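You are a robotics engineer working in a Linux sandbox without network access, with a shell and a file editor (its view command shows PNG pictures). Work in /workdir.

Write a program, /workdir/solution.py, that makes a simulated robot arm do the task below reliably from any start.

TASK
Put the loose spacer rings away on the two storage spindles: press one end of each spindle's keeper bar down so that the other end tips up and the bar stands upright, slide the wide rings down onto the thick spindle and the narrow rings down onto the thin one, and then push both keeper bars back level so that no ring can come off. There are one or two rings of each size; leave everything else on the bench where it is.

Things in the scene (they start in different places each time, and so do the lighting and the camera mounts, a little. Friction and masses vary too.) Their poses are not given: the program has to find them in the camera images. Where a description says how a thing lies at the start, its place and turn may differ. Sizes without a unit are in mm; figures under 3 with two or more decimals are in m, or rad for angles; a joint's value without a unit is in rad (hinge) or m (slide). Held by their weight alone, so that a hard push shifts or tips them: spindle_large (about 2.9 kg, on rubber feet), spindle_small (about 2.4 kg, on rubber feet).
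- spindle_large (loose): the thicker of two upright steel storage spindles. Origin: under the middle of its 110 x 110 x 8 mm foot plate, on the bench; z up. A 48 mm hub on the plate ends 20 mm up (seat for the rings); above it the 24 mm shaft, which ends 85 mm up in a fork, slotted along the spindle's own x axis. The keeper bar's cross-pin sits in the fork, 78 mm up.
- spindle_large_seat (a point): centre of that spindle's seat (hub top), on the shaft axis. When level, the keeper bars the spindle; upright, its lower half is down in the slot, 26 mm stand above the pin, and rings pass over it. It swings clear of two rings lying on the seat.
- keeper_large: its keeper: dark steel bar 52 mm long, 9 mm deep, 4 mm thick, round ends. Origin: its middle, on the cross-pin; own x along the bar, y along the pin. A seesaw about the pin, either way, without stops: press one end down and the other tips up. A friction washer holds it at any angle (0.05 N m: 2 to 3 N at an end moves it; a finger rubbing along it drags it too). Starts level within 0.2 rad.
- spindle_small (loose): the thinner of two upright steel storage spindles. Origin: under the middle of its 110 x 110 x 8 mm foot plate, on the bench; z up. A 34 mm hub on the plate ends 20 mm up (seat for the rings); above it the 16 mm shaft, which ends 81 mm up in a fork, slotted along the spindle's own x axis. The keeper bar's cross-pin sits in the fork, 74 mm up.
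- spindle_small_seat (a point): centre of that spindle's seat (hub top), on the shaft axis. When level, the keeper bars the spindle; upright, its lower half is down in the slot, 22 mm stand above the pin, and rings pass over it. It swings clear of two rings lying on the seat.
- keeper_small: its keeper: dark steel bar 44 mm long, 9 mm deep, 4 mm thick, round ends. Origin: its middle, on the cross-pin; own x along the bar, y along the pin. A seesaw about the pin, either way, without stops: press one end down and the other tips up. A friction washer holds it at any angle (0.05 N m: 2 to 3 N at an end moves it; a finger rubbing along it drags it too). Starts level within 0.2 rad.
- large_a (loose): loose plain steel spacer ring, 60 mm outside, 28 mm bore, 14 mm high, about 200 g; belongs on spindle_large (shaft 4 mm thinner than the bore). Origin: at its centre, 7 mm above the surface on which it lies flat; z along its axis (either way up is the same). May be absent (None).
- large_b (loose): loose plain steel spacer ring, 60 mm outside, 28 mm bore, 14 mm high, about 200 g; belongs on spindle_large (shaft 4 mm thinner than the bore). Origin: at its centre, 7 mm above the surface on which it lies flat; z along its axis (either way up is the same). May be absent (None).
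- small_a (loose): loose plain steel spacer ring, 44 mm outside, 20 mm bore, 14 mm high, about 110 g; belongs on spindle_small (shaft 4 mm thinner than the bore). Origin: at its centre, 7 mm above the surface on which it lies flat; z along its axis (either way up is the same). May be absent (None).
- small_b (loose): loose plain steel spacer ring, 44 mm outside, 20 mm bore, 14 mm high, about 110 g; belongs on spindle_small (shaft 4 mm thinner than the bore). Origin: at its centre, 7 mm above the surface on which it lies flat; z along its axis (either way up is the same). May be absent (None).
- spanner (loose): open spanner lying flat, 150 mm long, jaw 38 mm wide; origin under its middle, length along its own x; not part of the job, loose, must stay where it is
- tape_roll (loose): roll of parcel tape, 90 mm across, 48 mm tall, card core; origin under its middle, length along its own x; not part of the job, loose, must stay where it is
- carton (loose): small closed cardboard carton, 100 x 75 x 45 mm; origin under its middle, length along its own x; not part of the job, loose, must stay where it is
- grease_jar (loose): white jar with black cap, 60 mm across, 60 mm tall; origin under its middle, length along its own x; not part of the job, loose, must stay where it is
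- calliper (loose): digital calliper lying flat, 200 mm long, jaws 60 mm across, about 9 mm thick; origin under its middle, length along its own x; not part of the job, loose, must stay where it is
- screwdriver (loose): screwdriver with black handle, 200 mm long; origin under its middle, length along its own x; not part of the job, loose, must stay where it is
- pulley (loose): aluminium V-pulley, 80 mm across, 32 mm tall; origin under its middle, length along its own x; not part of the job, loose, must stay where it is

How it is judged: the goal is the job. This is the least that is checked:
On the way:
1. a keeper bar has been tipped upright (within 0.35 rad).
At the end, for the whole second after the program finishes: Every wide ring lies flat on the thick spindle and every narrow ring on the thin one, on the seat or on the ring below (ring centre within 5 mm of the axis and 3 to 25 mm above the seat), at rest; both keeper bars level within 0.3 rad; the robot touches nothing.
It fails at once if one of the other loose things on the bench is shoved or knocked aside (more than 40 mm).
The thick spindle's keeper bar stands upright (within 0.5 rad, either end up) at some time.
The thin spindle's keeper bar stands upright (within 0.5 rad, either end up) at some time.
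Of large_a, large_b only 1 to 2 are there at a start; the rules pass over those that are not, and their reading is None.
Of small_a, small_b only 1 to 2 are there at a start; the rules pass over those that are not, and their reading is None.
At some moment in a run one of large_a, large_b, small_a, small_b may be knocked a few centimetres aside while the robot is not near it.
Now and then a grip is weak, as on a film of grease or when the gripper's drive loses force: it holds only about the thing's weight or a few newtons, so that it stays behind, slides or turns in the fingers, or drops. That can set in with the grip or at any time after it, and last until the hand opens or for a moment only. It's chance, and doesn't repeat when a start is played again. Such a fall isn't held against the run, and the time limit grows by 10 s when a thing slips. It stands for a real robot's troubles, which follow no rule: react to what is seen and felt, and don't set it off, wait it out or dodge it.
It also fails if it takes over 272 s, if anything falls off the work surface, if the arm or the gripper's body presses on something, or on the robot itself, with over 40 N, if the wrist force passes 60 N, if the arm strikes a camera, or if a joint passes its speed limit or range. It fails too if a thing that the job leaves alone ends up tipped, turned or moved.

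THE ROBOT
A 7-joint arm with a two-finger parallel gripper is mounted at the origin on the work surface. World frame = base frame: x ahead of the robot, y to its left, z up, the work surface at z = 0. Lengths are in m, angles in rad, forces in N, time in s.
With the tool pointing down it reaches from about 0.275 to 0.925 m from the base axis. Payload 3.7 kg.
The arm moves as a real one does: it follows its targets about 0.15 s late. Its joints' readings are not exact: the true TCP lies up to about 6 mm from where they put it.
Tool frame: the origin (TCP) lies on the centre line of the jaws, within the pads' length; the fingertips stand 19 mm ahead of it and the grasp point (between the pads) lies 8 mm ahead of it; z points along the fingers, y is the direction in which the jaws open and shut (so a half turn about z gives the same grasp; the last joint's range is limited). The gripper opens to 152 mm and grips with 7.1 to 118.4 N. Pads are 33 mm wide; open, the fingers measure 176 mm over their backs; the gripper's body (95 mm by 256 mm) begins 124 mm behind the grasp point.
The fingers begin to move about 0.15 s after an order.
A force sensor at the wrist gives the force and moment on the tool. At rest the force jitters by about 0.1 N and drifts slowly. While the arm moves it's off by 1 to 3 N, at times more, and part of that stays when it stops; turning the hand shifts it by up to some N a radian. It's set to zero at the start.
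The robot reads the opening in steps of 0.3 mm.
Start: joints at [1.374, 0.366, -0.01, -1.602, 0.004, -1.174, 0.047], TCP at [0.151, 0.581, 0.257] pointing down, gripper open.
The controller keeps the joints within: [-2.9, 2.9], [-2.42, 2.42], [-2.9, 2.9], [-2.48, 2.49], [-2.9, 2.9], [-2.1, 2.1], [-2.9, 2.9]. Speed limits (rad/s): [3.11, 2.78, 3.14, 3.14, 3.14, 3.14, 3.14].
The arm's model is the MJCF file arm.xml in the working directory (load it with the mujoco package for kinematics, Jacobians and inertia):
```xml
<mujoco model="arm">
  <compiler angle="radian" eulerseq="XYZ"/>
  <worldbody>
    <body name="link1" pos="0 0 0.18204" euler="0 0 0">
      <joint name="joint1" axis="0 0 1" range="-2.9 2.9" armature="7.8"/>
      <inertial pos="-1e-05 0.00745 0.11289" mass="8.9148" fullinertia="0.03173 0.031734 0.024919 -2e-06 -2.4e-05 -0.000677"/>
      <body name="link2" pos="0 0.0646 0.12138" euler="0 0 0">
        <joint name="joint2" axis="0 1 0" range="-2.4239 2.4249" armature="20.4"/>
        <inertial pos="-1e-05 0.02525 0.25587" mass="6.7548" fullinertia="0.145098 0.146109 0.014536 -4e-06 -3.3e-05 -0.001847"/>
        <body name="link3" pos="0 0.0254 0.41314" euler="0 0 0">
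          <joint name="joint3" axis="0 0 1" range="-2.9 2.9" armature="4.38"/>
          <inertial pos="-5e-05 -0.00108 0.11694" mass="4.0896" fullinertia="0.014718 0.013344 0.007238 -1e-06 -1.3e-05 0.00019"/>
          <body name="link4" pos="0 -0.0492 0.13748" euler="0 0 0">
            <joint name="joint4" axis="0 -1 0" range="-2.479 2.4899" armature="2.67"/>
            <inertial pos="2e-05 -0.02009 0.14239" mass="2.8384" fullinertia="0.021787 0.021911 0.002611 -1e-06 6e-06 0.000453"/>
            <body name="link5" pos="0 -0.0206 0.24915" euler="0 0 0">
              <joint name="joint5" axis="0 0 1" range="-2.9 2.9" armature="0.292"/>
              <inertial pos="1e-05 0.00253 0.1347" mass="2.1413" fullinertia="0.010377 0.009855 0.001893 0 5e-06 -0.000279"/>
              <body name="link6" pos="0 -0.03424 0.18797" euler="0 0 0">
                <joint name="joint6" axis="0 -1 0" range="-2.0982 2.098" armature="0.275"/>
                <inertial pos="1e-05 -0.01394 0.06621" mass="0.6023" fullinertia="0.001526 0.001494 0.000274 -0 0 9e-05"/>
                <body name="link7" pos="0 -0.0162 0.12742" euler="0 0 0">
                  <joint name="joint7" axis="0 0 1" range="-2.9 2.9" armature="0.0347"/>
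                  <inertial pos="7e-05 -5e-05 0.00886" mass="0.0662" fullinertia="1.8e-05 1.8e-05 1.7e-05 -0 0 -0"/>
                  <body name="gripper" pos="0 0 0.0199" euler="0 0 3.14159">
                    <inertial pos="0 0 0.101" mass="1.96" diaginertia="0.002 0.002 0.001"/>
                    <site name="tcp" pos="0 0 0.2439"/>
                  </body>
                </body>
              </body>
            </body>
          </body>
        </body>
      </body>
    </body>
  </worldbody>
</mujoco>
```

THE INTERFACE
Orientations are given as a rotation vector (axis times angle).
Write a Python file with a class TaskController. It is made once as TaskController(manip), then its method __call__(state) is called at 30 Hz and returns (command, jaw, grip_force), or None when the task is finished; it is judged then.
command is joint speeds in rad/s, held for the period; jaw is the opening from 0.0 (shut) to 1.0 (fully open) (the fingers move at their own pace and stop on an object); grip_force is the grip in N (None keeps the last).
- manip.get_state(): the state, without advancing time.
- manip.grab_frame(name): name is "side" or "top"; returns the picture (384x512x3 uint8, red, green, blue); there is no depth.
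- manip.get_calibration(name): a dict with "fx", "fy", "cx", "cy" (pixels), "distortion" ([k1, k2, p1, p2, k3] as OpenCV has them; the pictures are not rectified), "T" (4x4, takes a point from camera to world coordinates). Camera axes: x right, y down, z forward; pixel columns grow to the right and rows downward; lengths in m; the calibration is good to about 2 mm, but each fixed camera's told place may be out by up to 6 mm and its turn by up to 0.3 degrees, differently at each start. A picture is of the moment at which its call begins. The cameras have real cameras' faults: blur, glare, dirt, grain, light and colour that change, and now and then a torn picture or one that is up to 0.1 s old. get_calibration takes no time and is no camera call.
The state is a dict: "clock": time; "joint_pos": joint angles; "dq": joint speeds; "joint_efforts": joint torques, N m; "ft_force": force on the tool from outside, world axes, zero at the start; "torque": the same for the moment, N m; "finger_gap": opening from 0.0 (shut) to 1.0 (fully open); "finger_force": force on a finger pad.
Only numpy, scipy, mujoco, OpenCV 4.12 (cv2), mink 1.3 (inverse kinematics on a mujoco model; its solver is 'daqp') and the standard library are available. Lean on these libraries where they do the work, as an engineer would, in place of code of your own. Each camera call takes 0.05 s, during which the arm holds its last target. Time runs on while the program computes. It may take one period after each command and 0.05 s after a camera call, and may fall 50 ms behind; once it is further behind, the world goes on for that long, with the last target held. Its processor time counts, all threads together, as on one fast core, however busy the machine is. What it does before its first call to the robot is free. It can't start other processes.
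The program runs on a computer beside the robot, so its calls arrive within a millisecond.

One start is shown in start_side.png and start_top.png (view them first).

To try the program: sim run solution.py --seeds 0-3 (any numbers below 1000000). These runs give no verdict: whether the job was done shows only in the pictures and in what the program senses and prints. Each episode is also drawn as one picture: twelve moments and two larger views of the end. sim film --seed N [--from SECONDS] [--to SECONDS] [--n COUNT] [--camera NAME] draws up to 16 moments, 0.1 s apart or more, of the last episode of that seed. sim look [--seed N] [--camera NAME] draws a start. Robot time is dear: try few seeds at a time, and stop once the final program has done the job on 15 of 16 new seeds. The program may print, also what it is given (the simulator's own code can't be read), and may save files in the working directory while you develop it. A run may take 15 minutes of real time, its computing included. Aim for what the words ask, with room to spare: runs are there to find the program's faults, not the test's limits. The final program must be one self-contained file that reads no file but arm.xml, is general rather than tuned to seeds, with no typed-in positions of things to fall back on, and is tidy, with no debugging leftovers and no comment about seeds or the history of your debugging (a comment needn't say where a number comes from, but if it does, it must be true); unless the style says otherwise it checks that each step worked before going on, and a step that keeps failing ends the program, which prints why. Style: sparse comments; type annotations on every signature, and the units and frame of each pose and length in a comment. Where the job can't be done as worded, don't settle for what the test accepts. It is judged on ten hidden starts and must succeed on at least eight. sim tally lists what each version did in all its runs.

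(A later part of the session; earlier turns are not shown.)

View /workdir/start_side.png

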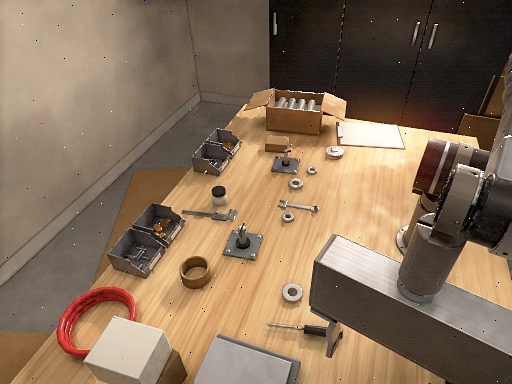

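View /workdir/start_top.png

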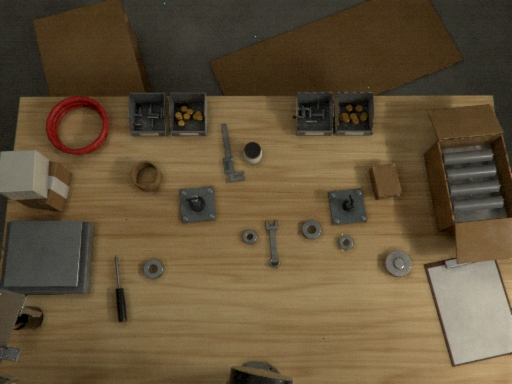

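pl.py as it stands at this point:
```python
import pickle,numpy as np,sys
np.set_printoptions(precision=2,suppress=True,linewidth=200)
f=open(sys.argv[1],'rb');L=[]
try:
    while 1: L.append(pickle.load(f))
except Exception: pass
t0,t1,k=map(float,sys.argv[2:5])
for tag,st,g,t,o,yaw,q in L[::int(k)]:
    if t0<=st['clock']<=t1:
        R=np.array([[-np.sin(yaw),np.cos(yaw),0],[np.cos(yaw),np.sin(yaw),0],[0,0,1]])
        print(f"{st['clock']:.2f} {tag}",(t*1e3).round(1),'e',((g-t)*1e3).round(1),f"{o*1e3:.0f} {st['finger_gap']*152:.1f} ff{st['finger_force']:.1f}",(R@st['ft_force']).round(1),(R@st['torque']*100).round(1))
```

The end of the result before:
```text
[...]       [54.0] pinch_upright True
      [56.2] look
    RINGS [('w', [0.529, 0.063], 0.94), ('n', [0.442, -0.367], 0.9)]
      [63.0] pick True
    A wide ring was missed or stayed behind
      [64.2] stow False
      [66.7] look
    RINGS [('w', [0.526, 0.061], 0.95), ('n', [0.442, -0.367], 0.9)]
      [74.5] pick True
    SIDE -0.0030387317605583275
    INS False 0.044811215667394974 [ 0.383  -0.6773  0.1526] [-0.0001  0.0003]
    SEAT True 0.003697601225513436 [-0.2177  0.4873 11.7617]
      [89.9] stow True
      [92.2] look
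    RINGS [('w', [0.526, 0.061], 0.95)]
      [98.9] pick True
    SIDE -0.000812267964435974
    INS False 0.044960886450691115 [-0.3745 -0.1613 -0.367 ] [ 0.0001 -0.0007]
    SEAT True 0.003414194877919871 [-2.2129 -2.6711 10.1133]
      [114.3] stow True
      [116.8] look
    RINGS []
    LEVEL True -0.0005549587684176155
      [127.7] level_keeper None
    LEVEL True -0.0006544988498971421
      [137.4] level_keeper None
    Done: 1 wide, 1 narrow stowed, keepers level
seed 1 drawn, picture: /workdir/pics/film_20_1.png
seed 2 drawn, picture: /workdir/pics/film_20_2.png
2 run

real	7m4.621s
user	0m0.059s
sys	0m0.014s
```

```bash
cd /workdir; python pl.py d/log195371.pkl 61.2 63.4 2 | cut -c1-130; echo; python pl.py d/log195371.pkl 82.2 83.8 3 | cut -c1-130; echo; python pl.py d/log206638.pkl 62.6 64.2 2 | cut -c1-130; echo;  python pl.py d/log206638.pkl 10.3 14.2 2 | cut -c1-130
```

View /workdir/pics/film_20_1.png

```text
61.21 pick/lower [ 383.3 -236.8    3.2] e [-0.4 -0.5 -2. ] 78 78.0 ff0.0 [-3.2  2.9  0.4] [-3.9 -2.8 -6.1]
61.27 pick/lower [ 383.3 -236.7    2.6] e [-0.4 -0.6 -1.7] 78 78.0 ff0.0 [-2.8  2.4  0.4] [-3.3 -2.3 -5.4]
61.34 pick/lower [ 383.3 -236.7    2. ] e [-0.4 -0.6 -1.1] 78 78.0 ff0.0 [-2.5  2.7  0. ] [-3.1 -2.5 -5.7]
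61.41 pick/lower [ 383.3 -236.7    1.5] e [-0.3 -0.6 -0.7] 78 78.0 ff0.0 [-2.8  2.8  0.1] [-3.8 -2.2 -5.6]
61.48 pick/close [ 383.2 -236.7    1.3] e [-0.3 -0.6 -0.4] 74 78.0 ff0.0 [-2.5  2.8  0.2] [-4.6 -2.2 -5.5]
61.54 pick/close [ 383.3 -236.7    1.3] e [-0.3 -0.6 -0.4] 70 78.0 ff0.0 [-2.5  3.   0.4] [-4.  -2.4 -5.8]
61.61 pick/close [ 383.3 -236.7    1.3] e [-0.4 -0.6 -0.4] 66 77.5 ff0.0 [-2.5  2.8  0.4] [-3.9 -1.  -5.3]
61.67 pick/close [ 383.3 -236.7    1.3] e [-0.4 -0.6 -0.4] 62 74.4 ff0.0 [-2.5  2.7  0.5] [-3.7 -2.3 -5.7]
61.74 pick/close [ 383.3 -236.7    1.3] e [-0.4 -0.6 -0.4] 58 70.7 ff0.0 [-2.6  2.8  0.3] [-3.9 -2.1 -5.1]
61.81 pick/close [ 383.3 -236.7    1.3] e [-0.4 -0.6 -0.4] 54 66.9 ff0.0 [-2.6  2.8  0.5] [-3.6 -1.8 -5.5]
61.88 pick/close [ 383.3 -236.7    1.3] e [-0.4 -0.6 -0.4] 50 62.7 ff0.0 [-2.5  2.7  0.5] [-3.7 -1.6 -5.5]
61.94 pick/close [ 383.3 -236.7    1.3] e [-0.4 -0.6 -0.4] 50 58.9 ff0.0 [-2.9  2.8  0.3] [-3.9 -2.3 -5.8]
62.01 pick/close [ 383.3 -236.7    1.3] e [-0.4 -0.6 -0.4] 50 58.1 ff18.0 [-2.6  2.7 -0.6] [-2.7  0.9 -5.9]
62.08 pick/close [ 383.3 -236.7    1.3] e [-0.4 -0.6 -0.4] 50 58.1 ff18.0 [-2.5  2.8 -0.6] [-2.6  1.  -5.5]
62.14 stow/rise [ 383.3 -236.7    1.3] e [-0.4 -0.6  1.3] 50 58.1 ff18.0 [-2.5  2.9  0.4] [-10.2  -0.2  -6.3]
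62.21 stow/rise [ 383.3 -236.7    1.3] e [-0.4 -0.6  2.9] 50 58.1 ff18.0 [-2.6  2.7  0.3] [-8.5  0.4 -5. ]
62.27 stow/rise [ 383.3 -236.7    1.3] e [-0.4 -0.6  4.6] 50 58.1 ff18.0 [-2.5  2.7  0.4] [-8.8 -0.1 -5.4]
62.34 stow/rise [ 383.3 -236.7    1.3] e [-0.4 -0.6  6.3] 50 58.1 ff18.0 [-2.5  2.6  0.2] [-5.   2.1 -4.9]
62.41 stow/rise [ 382.1 -236.     1.4] e [ 0.9 -1.3  7.8] 50 58.1 ff18.0 [-3.   2.1 -2.2] [ 2.8  3.4 -5. ]
62.48 stow/rise [ 380.4 -235.1    2.5] e [ 2.5 -2.2  8.4] 50 58.1 ff18.0 [-3.   3.  -2.5] [-7.2 -2.9 -5.7]
62.54 rise/move [ 379.7 -234.7    4.6] e [ 3.2 -2.6  8.4] 50 58.1 ff18.0 [-3.1  2.8 -1.5] [-2.4 -1.3 -5.5]
62.61 rise/move [ 379.4 -234.5    6.9] e [ 3.6 -2.8 12.2] 50 57.8 ff18.0 [-2.7  2.3 -2.2] [ 1.   0.3 -5.4]
62.67 rise/move [ 378.7 -234.1    9.7] e [ 4.3 -3.2 19.4] 50 57.6 ff17.9 [-2.7  3.  -2.8] [-11.3  -4.7  -5.4]
62.74 rise/move [ 379.  -234.2   14.5] e [ 3.9 -3.1 27.5] 50 52.7 ff0.0 [-2.8  3.5 -2.5] [-6.2 -2.9 -6.1]
62.81 rise/move [ 380.1 -234.7   22.5] e [ 2.8 -2.7 34.8] 50 50.6 ff0.0 [-3.2  2.4 -2.5] [ 0.6  0.1 -4.9]
62.88 rise/move [ 380.9 -234.9   33.4] e [ 2.1 -2.4 40.4] 50 50.1 ff0.0 [-2.4  2.8 -1.6] [-0.5 -1.7 -5.4]
62.94 rise/move [ 381.3 -234.9   46.7] e [ 1.7 -2.4 43.8] 50 50.1 ff0.0 [-2.6  2.6  0.3] [-2.  -1.9 -3.4]
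63.01 rise/move [ 381.7 -234.9   62. ] e [ 1.2 -2.4 44.4] 50 50.1 ff0.0 [-3.6  2.5 -0.9] [-3.  -0.9 -4.8]
63.08 rise/move [ 382.2 -234.9   78.4] e [ 0.7 -2.4 42.3] 50 50.1 ff0.0 [-3.   2.5  0.7] [-2.9 -1.  -5.6]
63.14 rise/move [ 382.7 -235.    94.7] e [ 0.2 -2.3 37.5] 50 50.1 ff0.0 [-3.1  1.   0.1] [-3.2 -1.6 -4.8]
63.21 rise/move [ 383.2 -235.1  109.9] e [-0.2 -2.3 30.4] 50 50.1 ff0.0 [-2.1  0.9  0.7] [-4.1 -1.7 -5.5]
63.27 rise/move [ 383.5 -235.1  123.1] e [-0.6 -2.2 21.4] 50 50.1 ff0.0 [-2.5  1.5  1.2] [  0.4 -11.8  -6.3]
63.34 rise/move [ 383.6 -235.5  133.5] e [-0.7 -1.8 11.5] 50 50.1 ff0.0 [-2.6  3.3  2.3] [-3.3 -2.4 -5.3]

82.24 pick/close [ 532.5 -174.8    1.5] e [ 0.2  0.5 -0.6] 60 62.0 ff0.0 [-3.   2.7  0.4] [-4.2 -1.5 -6.7]
82.34 pick/close [ 532.6 -174.8    1.3] e [ 0.2  0.5 -0.5] 54 62.0 ff0.0 [-3.   2.9  0.6] [-3.6 -1.5 -5.8]
82.44 pick/close [ 532.5 -175.1    1.4] e [ 0.3  0.8 -0.5] 48 60.2 ff0.0 [-3.   2.8  0.7] [-3.9  0.1 -5.4]
82.54 pick/close [ 532.3 -175.5    1.4] e [ 0.5  1.2 -0.6] 42 54.7 ff0.0 [-2.7  2.5  0.2] [-4.5 -1.5 -5. ]
82.64 pick/close [ 532.3 -175.6    1.4] e [ 0.5  1.3 -0.6] 36 48.8 ff0.0 [-3.   2.7  0.3] [-4.4 -1.9 -5.4]
82.74 pick/close [ 532.3 -175.6    1.4] e [ 0.5  1.3 -0.6] 34 43.6 ff18.1 [-3.3  2.6  0.3] [-1.7 -2.6 -6.1]
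82.84 pick/close [ 532.3 -175.6    1.4] e [ 0.5  1.3 -0.6] 34 43.6 ff18.0 [-3.2  2.5  0.2] [-2.7 -4.3 -5.5]
82.94 stow/rise [ 532.3 -175.6    1.4] e [0.5 1.3 1.1] 34 43.6 ff18.0 [-3.1  2.5  0.1] [-2.2 -3.9 -5.4]
83.04 stow/rise [ 532.3 -175.6    1.4] e [0.5 1.3 3.6] 34 43.6 ff18.0 [-3.1  2.6  0.1] [-2.4 -4.5 -5.5]
83.14 stow/rise [ 532.3 -175.6    1.4] e [0.5 1.3 6.1] 34 43.6 ff18.0 [-3.   2.5  0.1] [-2.  -4.5 -5.1]
83.24 stow/rise [ 530.8 -175.2    1.5] e [1.9 0.9 8.5] 34 43.6 ff18.0 [-2.7  1.3 -0. ] [17.8  2.8 -5.6]
83.34 rise/move [ 528.7 -174.5    3.4] e [4.1 0.2 9.5] 34 43.6 ff18.0 [-2.8  2.4 -2. ] [-3.2 -1.4 -5.5]
83.44 rise/move [ 528.  -174.3    7.2] e [ 4.8  0.  16.5] 34 43.6 ff18.0 [-2.6  2.3 -1.9] [ 2.6  0.3 -5.5]
83.54 rise/move [ 527.1 -174.    13.6] e [ 5.7 -0.3 28.4] 34 43.6 ff18.0 [-2.5  3.9 -2.5] [-9.2 -4.7 -5.9]
83.64 rise/move [ 528.9 -174.3   27.2] e [ 3.9  0.  38.2] 34 43.6 ff18.0 [-2.4  2.9 -1.5] [-0.9  0.8 -5.6]
83.74 rise/move [ 530.2 -174.5   47. ] e [ 2.5  0.2 43.5] 34 43.6 ff18.0 [-3.4  1.9 -1.9] [-1.3 -1.1 -5.3]

62.62 pick/close [518.9  63.5   1.3] e [-0.1  0.9 -0.5] 56 68.7 ff0.0 [-0.2  0.2 -0.1] [ 2.4  0.5 -0.1]
62.69 pick/close [518.8  63.4   1.3] e [-0.1  0.9 -0.4] 52 64.8 ff0.1 [-0.3 -0.8 -0.7] [15.  1. -0.]
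62.76 pick/close [518.9  63.4   1.3] e [-0.1  0.9 -0.4] 50 60.7 ff0.1 [-0.1 -0.5 -0.6] [11.5  1.1  0.3]
62.83 pick/close [518.9  63.4   1.3] e [-0.1  0.9 -0.5] 50 59.4 ff18.0 [-0.2 -0.  -1.1] [6.4 0.8 0.1]
62.89 pick/close [518.9  63.4   1.3] e [-0.1  0.9 -0.5] 50 59.4 ff18.0 [-0.2  0.  -1.1] [ 4.9 -0.  -0.7]
62.96 stow/rise [518.9  63.4   1.3] e [-0.1  0.9  0.4] 50 58.1 ff18.9 [0.3 0.1 0.1] [ 2.5 -0.5 13.8]
63.02 stow/rise [518.9  63.4   1.3] e [-0.1  0.9  2. ] 50 58.1 ff18.0 [-0.3  0.1  0.2] [ 0.4 -2.5 -1. ]
63.09 stow/rise [518.9  63.4   1.3] e [-0.1  0.9  3.7] 50 58.1 ff18.0 [-0.3  0.1  0.5] [ 0.4 -2.4 -1.6]
63.16 stow/rise [518.9  63.4   1.3] e [-0.1  0.9  5.4] 50 58.1 ff18.0 [-0.4  0.1  0.3] [ 0.5 -2.6 -0.6]
63.23 stow/rise [518.8  63.4   1.3] e [-0.  1.  7.] 50 58.1 ff18.0 [-0.   1.1 -0.2] [-21.   11.2  -0.6]
63.29 stow/rise [517.1  63.1   1.4] e [1.7 1.2 8.6] 50 58.1 ff18.0 [ 0.1 -1.  -3. ] [3.2 1.2 0.2]
63.36 rise/move [515.5  62.9   2.7] e [3.3 1.5 8.7] 50 58.1 ff18.0 [-0.5 -0.1 -2.8] [ 5.  -0.4  0.1]
63.42 rise/move [514.9  62.8   4.9] e [ 3.9  1.6 10.6] 50 58.1 ff18.0 [-1.   0.4 -1.4] [-0.7  1.7  0.3]
63.49 rise/move [514.4  62.5   7.5] e [ 4.3  1.9 16.2] 50 57.8 ff18.0 [-0.5  0.9 -1.7] [-7.5  3.8 -0.4]
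63.56 rise/move [513.5  62.   11.1] e [ 5.3  2.4 24.1] 50 55.8 ff0.6 [ 0.   0.1 -0.7] [11.1 -1.4  0.2]
63.62 rise/move [514.2  62.   17.6] e [ 4.6  2.3 31.8] 50 51.4 ff0.0 [ 0.2  0.2 -1.7] [ 2.5 -1.  -0.2]
63.69 rise/move [515.5  62.4  27.4] e [ 3.3  2.  37.9] 50 50.3 ff0.0 [ 0.7  0.8 -0.5] [-2.9  2.  -1. ]
63.76 rise/move [516.3  62.7  39.9] e [ 2.5  1.7 42.3] 50 50.1 ff0.0 [ 0.5 -0.9 -1.6] [-0.7  1.2  0.6]
63.83 rise/move [516.6  62.9  54.4] e [ 2.1  1.5 44.2] 50 50.1 ff0.0 [ 0.1 -0.7 -1.8] [2.4 0.3 0.5]
63.89 rise/move [517.   63.1  70.4] e [ 1.8  1.2 43.5] 50 50.1 ff0.0 [ 1.4 -0.4  0.3] [ 2.  -0.2  0. ]
63.96 rise/move [517.4  63.4  86.9] e [ 1.4  1.  40. ] 50 50.1 ff0.0 [0.4 0.2 0.3] [ 1.5  0.5 -0.1]
64.03 rise/move [517.8  63.6 102.8] e [ 1.   0.8 33.9] 50 50.1 ff0.0 [-0.5  2.6  0.2] [ 2.1  0.7 -0.1]
64.09 rise/move [518.1  63.8 117.2] e [ 0.7  0.6 25.7] 50 50.1 ff0.0 [-1.5 -0.2  1.5] [ 1.9  0.2 -0.3]
64.16 rise/move [518.3  64.  129.1] e [ 0.4  0.4 15.9] 50 50.1 ff0.0 [-0.  -1.2  1.2] [ 2.7  0.1 -0.5]

10.33 gauge/close [628.  222.8  60.4] e [-1.5  0.8 -0.4] 68 75.4 ff0.0 [ 0.1  0.1 -0.4] [ 3.2  1.2 -0.2]
10.40 gauge/close [628.  222.8  60.4] e [-1.5  0.8 -0.4] 66 73.1 ff0.0 [ 0.2 -0.  -0.5] [2.3 1.1 1. ]
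10.47 gauge/close [627.9 222.8  60.4] e [-1.5  0.8 -0.4] 63 70.7 ff0.0 [ 0.1  0.  -0.4] [2.5 0.8 0.7]
10.53 gauge/close [627.9 222.8  60.3] e [-1.5  0.8 -0.3] 61 68.4 ff0.0 [ 0.1  0.  -0.5] [ 2.9  1.1 -0.1]
10.60 gauge/close [627.8 223.2  60.3] e [-1.4  0.4 -0.3] 59 66.1 ff0.0 [ 0.3  0.  -0.4] [ 3.5  2.9 -0.3]
10.67 gauge/close [627.7 223.7  60.3] e [-1.3 -0.1 -0.3] 56 63.8 ff0.0 [ 0.5  0.5 -0.5] [2.5 3.2 0.5]
10.73 gauge/close [627.7 223.8  60.2] e [-1.2 -0.3 -0.2] 54 61.4 ff0.0 [ 0.4  0.4 -0.2] [3.5 2.  0.6]
10.80 gauge/close [627.7 223.9  60.2] e [-1.2 -0.3 -0.2] 52 59.1 ff0.0 [ 0.2  0.4 -0. ] [ 2.8  1.5 -0. ]
10.87 gauge/close [627.7 223.9  60.2] e [-1.2 -0.3 -0.2] 49 56.8 ff0.0 [ 0.1  0.4 -0.3] [2.8 0.6 0.5]
10.93 gauge/close [627.7 223.9  60.2] e [-1.2 -0.3 -0.2] 47 54.5 ff0.0 [ 0.1  0.4 -0.2] [2.1 1.4 0.6]
11.00 gauge/close [627.7 223.9  60.2] e [-1.2 -0.3 -0.2] 45 52.2 ff0.0 [ 0.2  0.5 -0.2] [2.7 1.2 0. ]
11.07 gauge/close [627.7 223.9  60.2] e [-1.2 -0.3 -0.2] 42 49.8 ff0.0 [ 0.1  0.4 -0.2] [ 2.7  1.1 -0.2]
11.13 gauge/close [627.7 223.9  60.2] e [-1.2 -0.3 -0.2] 40 47.5 ff0.0 [ 0.   0.5 -0.2] [2.7 1.1 0.4]
11.20 gauge/close [627.7 223.9  60.2] e [-1.2 -0.3 -0.2] 38 45.2 ff0.0 [ 0.2  0.5 -0.1] [2.4 1.2 0.3]
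11.27 gauge/close [627.7 223.9  60.2] e [-1.2 -0.3 -0.2] 35 42.9 ff0.0 [-0.   0.5 -0.2] [3.2 0.7 0.9]
11.33 gauge/set_gap [627.5 223.8  60.2] e [-1.1 -0.2 -0.2] 69 40.5 ff1.8 [ 0.5 -4.3  1.3] [111.8   7.3   1.2]
11.40 gauge/set_gap [626.5 223.5  60.2] e [-0.   0.1 -0.2] 69 38.2 ff3.6 [ 1.7 -7.6  3. ] [214.   54.4  -0.5]
11.47 gauge/set_gap [625.4 223.1  59.9] e [1.1 0.4 0.1] 69 35.9 ff4.5 [ 0.2 -9.1  7.7] [266.1  16.5   2.3]
11.53 gauge/set_gap [625.3 223.1  59.9] e [1.2 0.5 0.1] 69 40.3 ff0.0 [-0.4 -2.   0.2] [28.4 -2.5  0.5]
11.60 gauge/set_gap [625.4 223.2  59.9] e [1.1 0.4 0.1] 69 52.7 ff0.0 [ 0.2  0.9 -0.1] [-7.8  1.7  0.8]
11.67 gauge/set_gap [625.4 223.2  59.9] e [1.1 0.4 0.1] 69 64.0 ff0.0 [ 0.1 -0.  -0.2] [4.1 0.6 0.9]
11.73 gauge/move [625.4 223.2  59.9] e [0.6 0.3 0.1] 69 67.4 ff0.0 [ 0.   0.3 -0.2] [1.1 2.6 0.1]
11.80 gauge/move [625.4 223.2  59.9] e [-2.6 -0.7  0.1] 69 68.2 ff0.0 [ 0.2  0.2 -0.1] [1.4 1.5 0.6]
11.87 gauge/move [625.1 223.   59.8] e [-6.4 -1.8  0.2] 69 68.4 ff0.0 [-0.2  1.8  0.1] [-14.2   3.    0.6]
11.93 gauge/move [623.2 222.3  59.5] e [-6.3 -1.5  0.5] 69 68.4 ff0.0 [0.2 1.1 0.6] [-6.7  1.9  0.9]
12.00 tare/wait [620.5 221.1  59.6] e [-3.6 -0.4  0.4] 69 68.4 ff0.0 [-0.3 -0.   0.3] [ 4.5  0.8 -0.5]
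12.07 tare/wait [618.4 220.3  60.3] e [-1.5  0.5 -0.3] 69 68.4 ff0.0 [-0.  -0.1 -0.2] [10.7 -0.1  0.1]
12.13 tare/wait [617.8 220.   61.1] e [-0.9  0.7 -1.1] 69 68.4 ff0.0 [ 0.2  0.2 -0.5] [6.5 0.2 0.6]
12.20 tare/wait [617.8 220.   61.3] e [-0.9  0.7 -1.3] 69 68.4 ff0.0 [0.1 0.3 0. ] [2.9 0.8 0.9]
12.27 tare/wait [617.9 220.   61.2] e [-1.   0.7 -1.2] 69 68.4 ff0.0 [ 0.   0.4 -0.2] [ 3.5  0.9 -0. ]
12.33 tare/wait [617.9 220.   61.1] e [-1.   0.7 -1.1] 69 68.4 ff0.0 [ 0.1  0.5 -0.3] [3.2 1.  0.9]
12.40 tare/wait [617.9 220.1  61.1] e [-1.   0.7 -1.1] 69 68.4 ff0.0 [ 0.2  0.4 -0. ] [2.6 1.6 0.5]
12.47 gauge/close [617.9 220.1  61.1] e [-1.1  0.7 -1.1] 66 68.4 ff0.0 [ 0.   0.3 -0.2] [2.8 0.7 0.4]
12.53 gauge/close [618.  220.1  61.1] e [-1.1  0.7 -1.1] 64 68.4 ff0.0 [ 0.   0.3 -0.4] [ 2.4  0.4 -0.2]
12.60 gauge/close [618.  220.1  61. ] e [-1.1  0.7 -1. ] 61 68.2 ff0.0 [ 0.1  0.2 -0.3] [3.  0.7 0.5]
12.67 gauge/close [618.  220.1  61. ] e [-1.1  0.7 -1. ] 59 66.4 ff0.0 [ 0.1  0.2 -0.2] [2.  0.9 0.6]
12.73 gauge/close [618.  220.1  61. ] e [-1.1  0.7 -1. ] 57 64.3 ff0.0 [ 0.1  0.3 -0.2] [ 2.9  1.2 -0.1]
12.80 gauge/close [618.  220.1  61. ] e [-1.1  0.7 -1. ] 54 62.0 ff0.0 [ 0.2  0.4 -0.1] [2.4 1.1 0.2]
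12.87 gauge/close [618.  220.1  61. ] e [-1.1  0.7 -1. ] 52 59.6 ff0.0 [0.2 0.2 0. ] [1.6 0.4 1. ]
12.93 gauge/close [618.  220.1  61. ] e [-1.1  0.7 -1. ] 50 57.3 ff0.0 [ 0.   0.1 -0.1] [2.3 1.3 0.5]
13.00 gauge/close [618.  220.1  61. ] e [-1.1  0.7 -1. ] 47 55.0 ff0.0 [-0.   0.3 -0.2] [2.5 0.5 0. ]
13.07 gauge/close [618.  220.1  61. ] e [-1.1  0.7 -1. ] 45 52.7 ff0.0 [ 0.   0.3 -0.2] [ 2.5  1.3 -0.7]
13.13 gauge/close [618.  220.1  61. ] e [-1.1  0.7 -1. ] 43 50.1 ff0.0 [ 0.1  0.2 -0.1] [ 2.5  1.1 -0.1]
13.20 gauge/close [618.  220.1  61. ] e [-1.1  0.7 -1. ] 40 47.8 ff0.0 [ 0.2  0.3 -0.1] [ 2.2  1.2 -0.1]
13.27 gauge/close [618.  220.1  61. ] e [-1.1  0.7 -1. ] 38 45.4 ff0.0 [ 0.1  0.2 -0.1] [2.4 1.  0.1]
13.33 gauge/close [617.9 220.3  61. ] e [-1.   0.4 -1. ] 36 43.1 ff0.0 [ 0.1  0.3 -0.3] [2.2 1.4 0.6]
13.40 gauge/close [617.7 220.8  61. ] e [-0.8 -0.  -1. ] 33 40.8 ff0.0 [-0.1  0.2 -0. ] [ 1.4  2.6 -0.4]
13.47 gauge/close [617.6 221.1  61. ] e [-0.7 -0.4 -1. ] 31 38.5 ff0.0 [0. 0. 0.] [ 2.3  1.7 -0.4]
13.53 gauge/close [617.5 221.3  61. ] e [-0.6 -0.6 -1. ] 29 36.1 ff0.0 [ 0.3 -0.  -0.1] [ 1.4  1.5 -0.3]
13.60 gauge/close [617.5 221.4  61. ] e [-0.6 -0.7 -1. ] 26 33.8 ff0.0 [-0.1 -0.2 -0. ] [2.5 0.6 0.6]
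13.67 gauge/close [617.5 221.5  61. ] e [-0.6 -0.7 -1. ] 24 31.5 ff0.0 [ 0.   0.2 -0. ] [2.4 1.2 0.2]
13.73 gauge/close [617.5 221.5  61. ] e [-0.6 -0.8 -1. ] 22 29.2 ff0.0 [0.1 0.2 0. ] [2.3 1.  0.3]
13.80 gauge/close [617.5 221.5  61. ] e [-0.6 -0.8 -1. ] 19 26.9 ff0.0 [ 0.   0.1 -0.1] [2.1 1.1 1.1]
13.87 gauge/close [617.5 221.5  61. ] e [-0.6 -0.8 -1. ] 17 24.5 ff0.0 [ 0.   0.3 -0.2] [ 3.   1.  -0.3]
13.93 gauge/close [617.5 221.5  61. ] e [-0.6 -0.8 -1. ] 15 22.2 ff0.0 [-0.1  0.3 -0.3] [ 2.8  0.9 -0.6]
14.00 survey/set_gap [617.4 221.5  61. ] e [-0.5 -0.8 -1. ] 75 19.9 ff1.5 [-0.1  0.5  0.1] [43.3  2.9  1. ]
14.07 survey/set_gap [616.6 221.2  60.8] e [ 0.3 -0.5 -0.8] 75 17.8 ff6.9 [  1.4 -13.5  13.7] [397.   41.7   2.2]
14.13 survey/set_gap [616.1 221.   60.5] e [ 0.8 -0.3 -0.5] 75 16.8 ff7.1 [  1.6 -10.7  13.9] [316.2  42.3   3. ]
14.20 survey/set_gap [616.5 221.1  60.5] e [ 0.3 -0.4 -0.5] 75 21.7 ff0.0 [-0.6 -1.4  0.5] [21.  -5.3  1.2]
```

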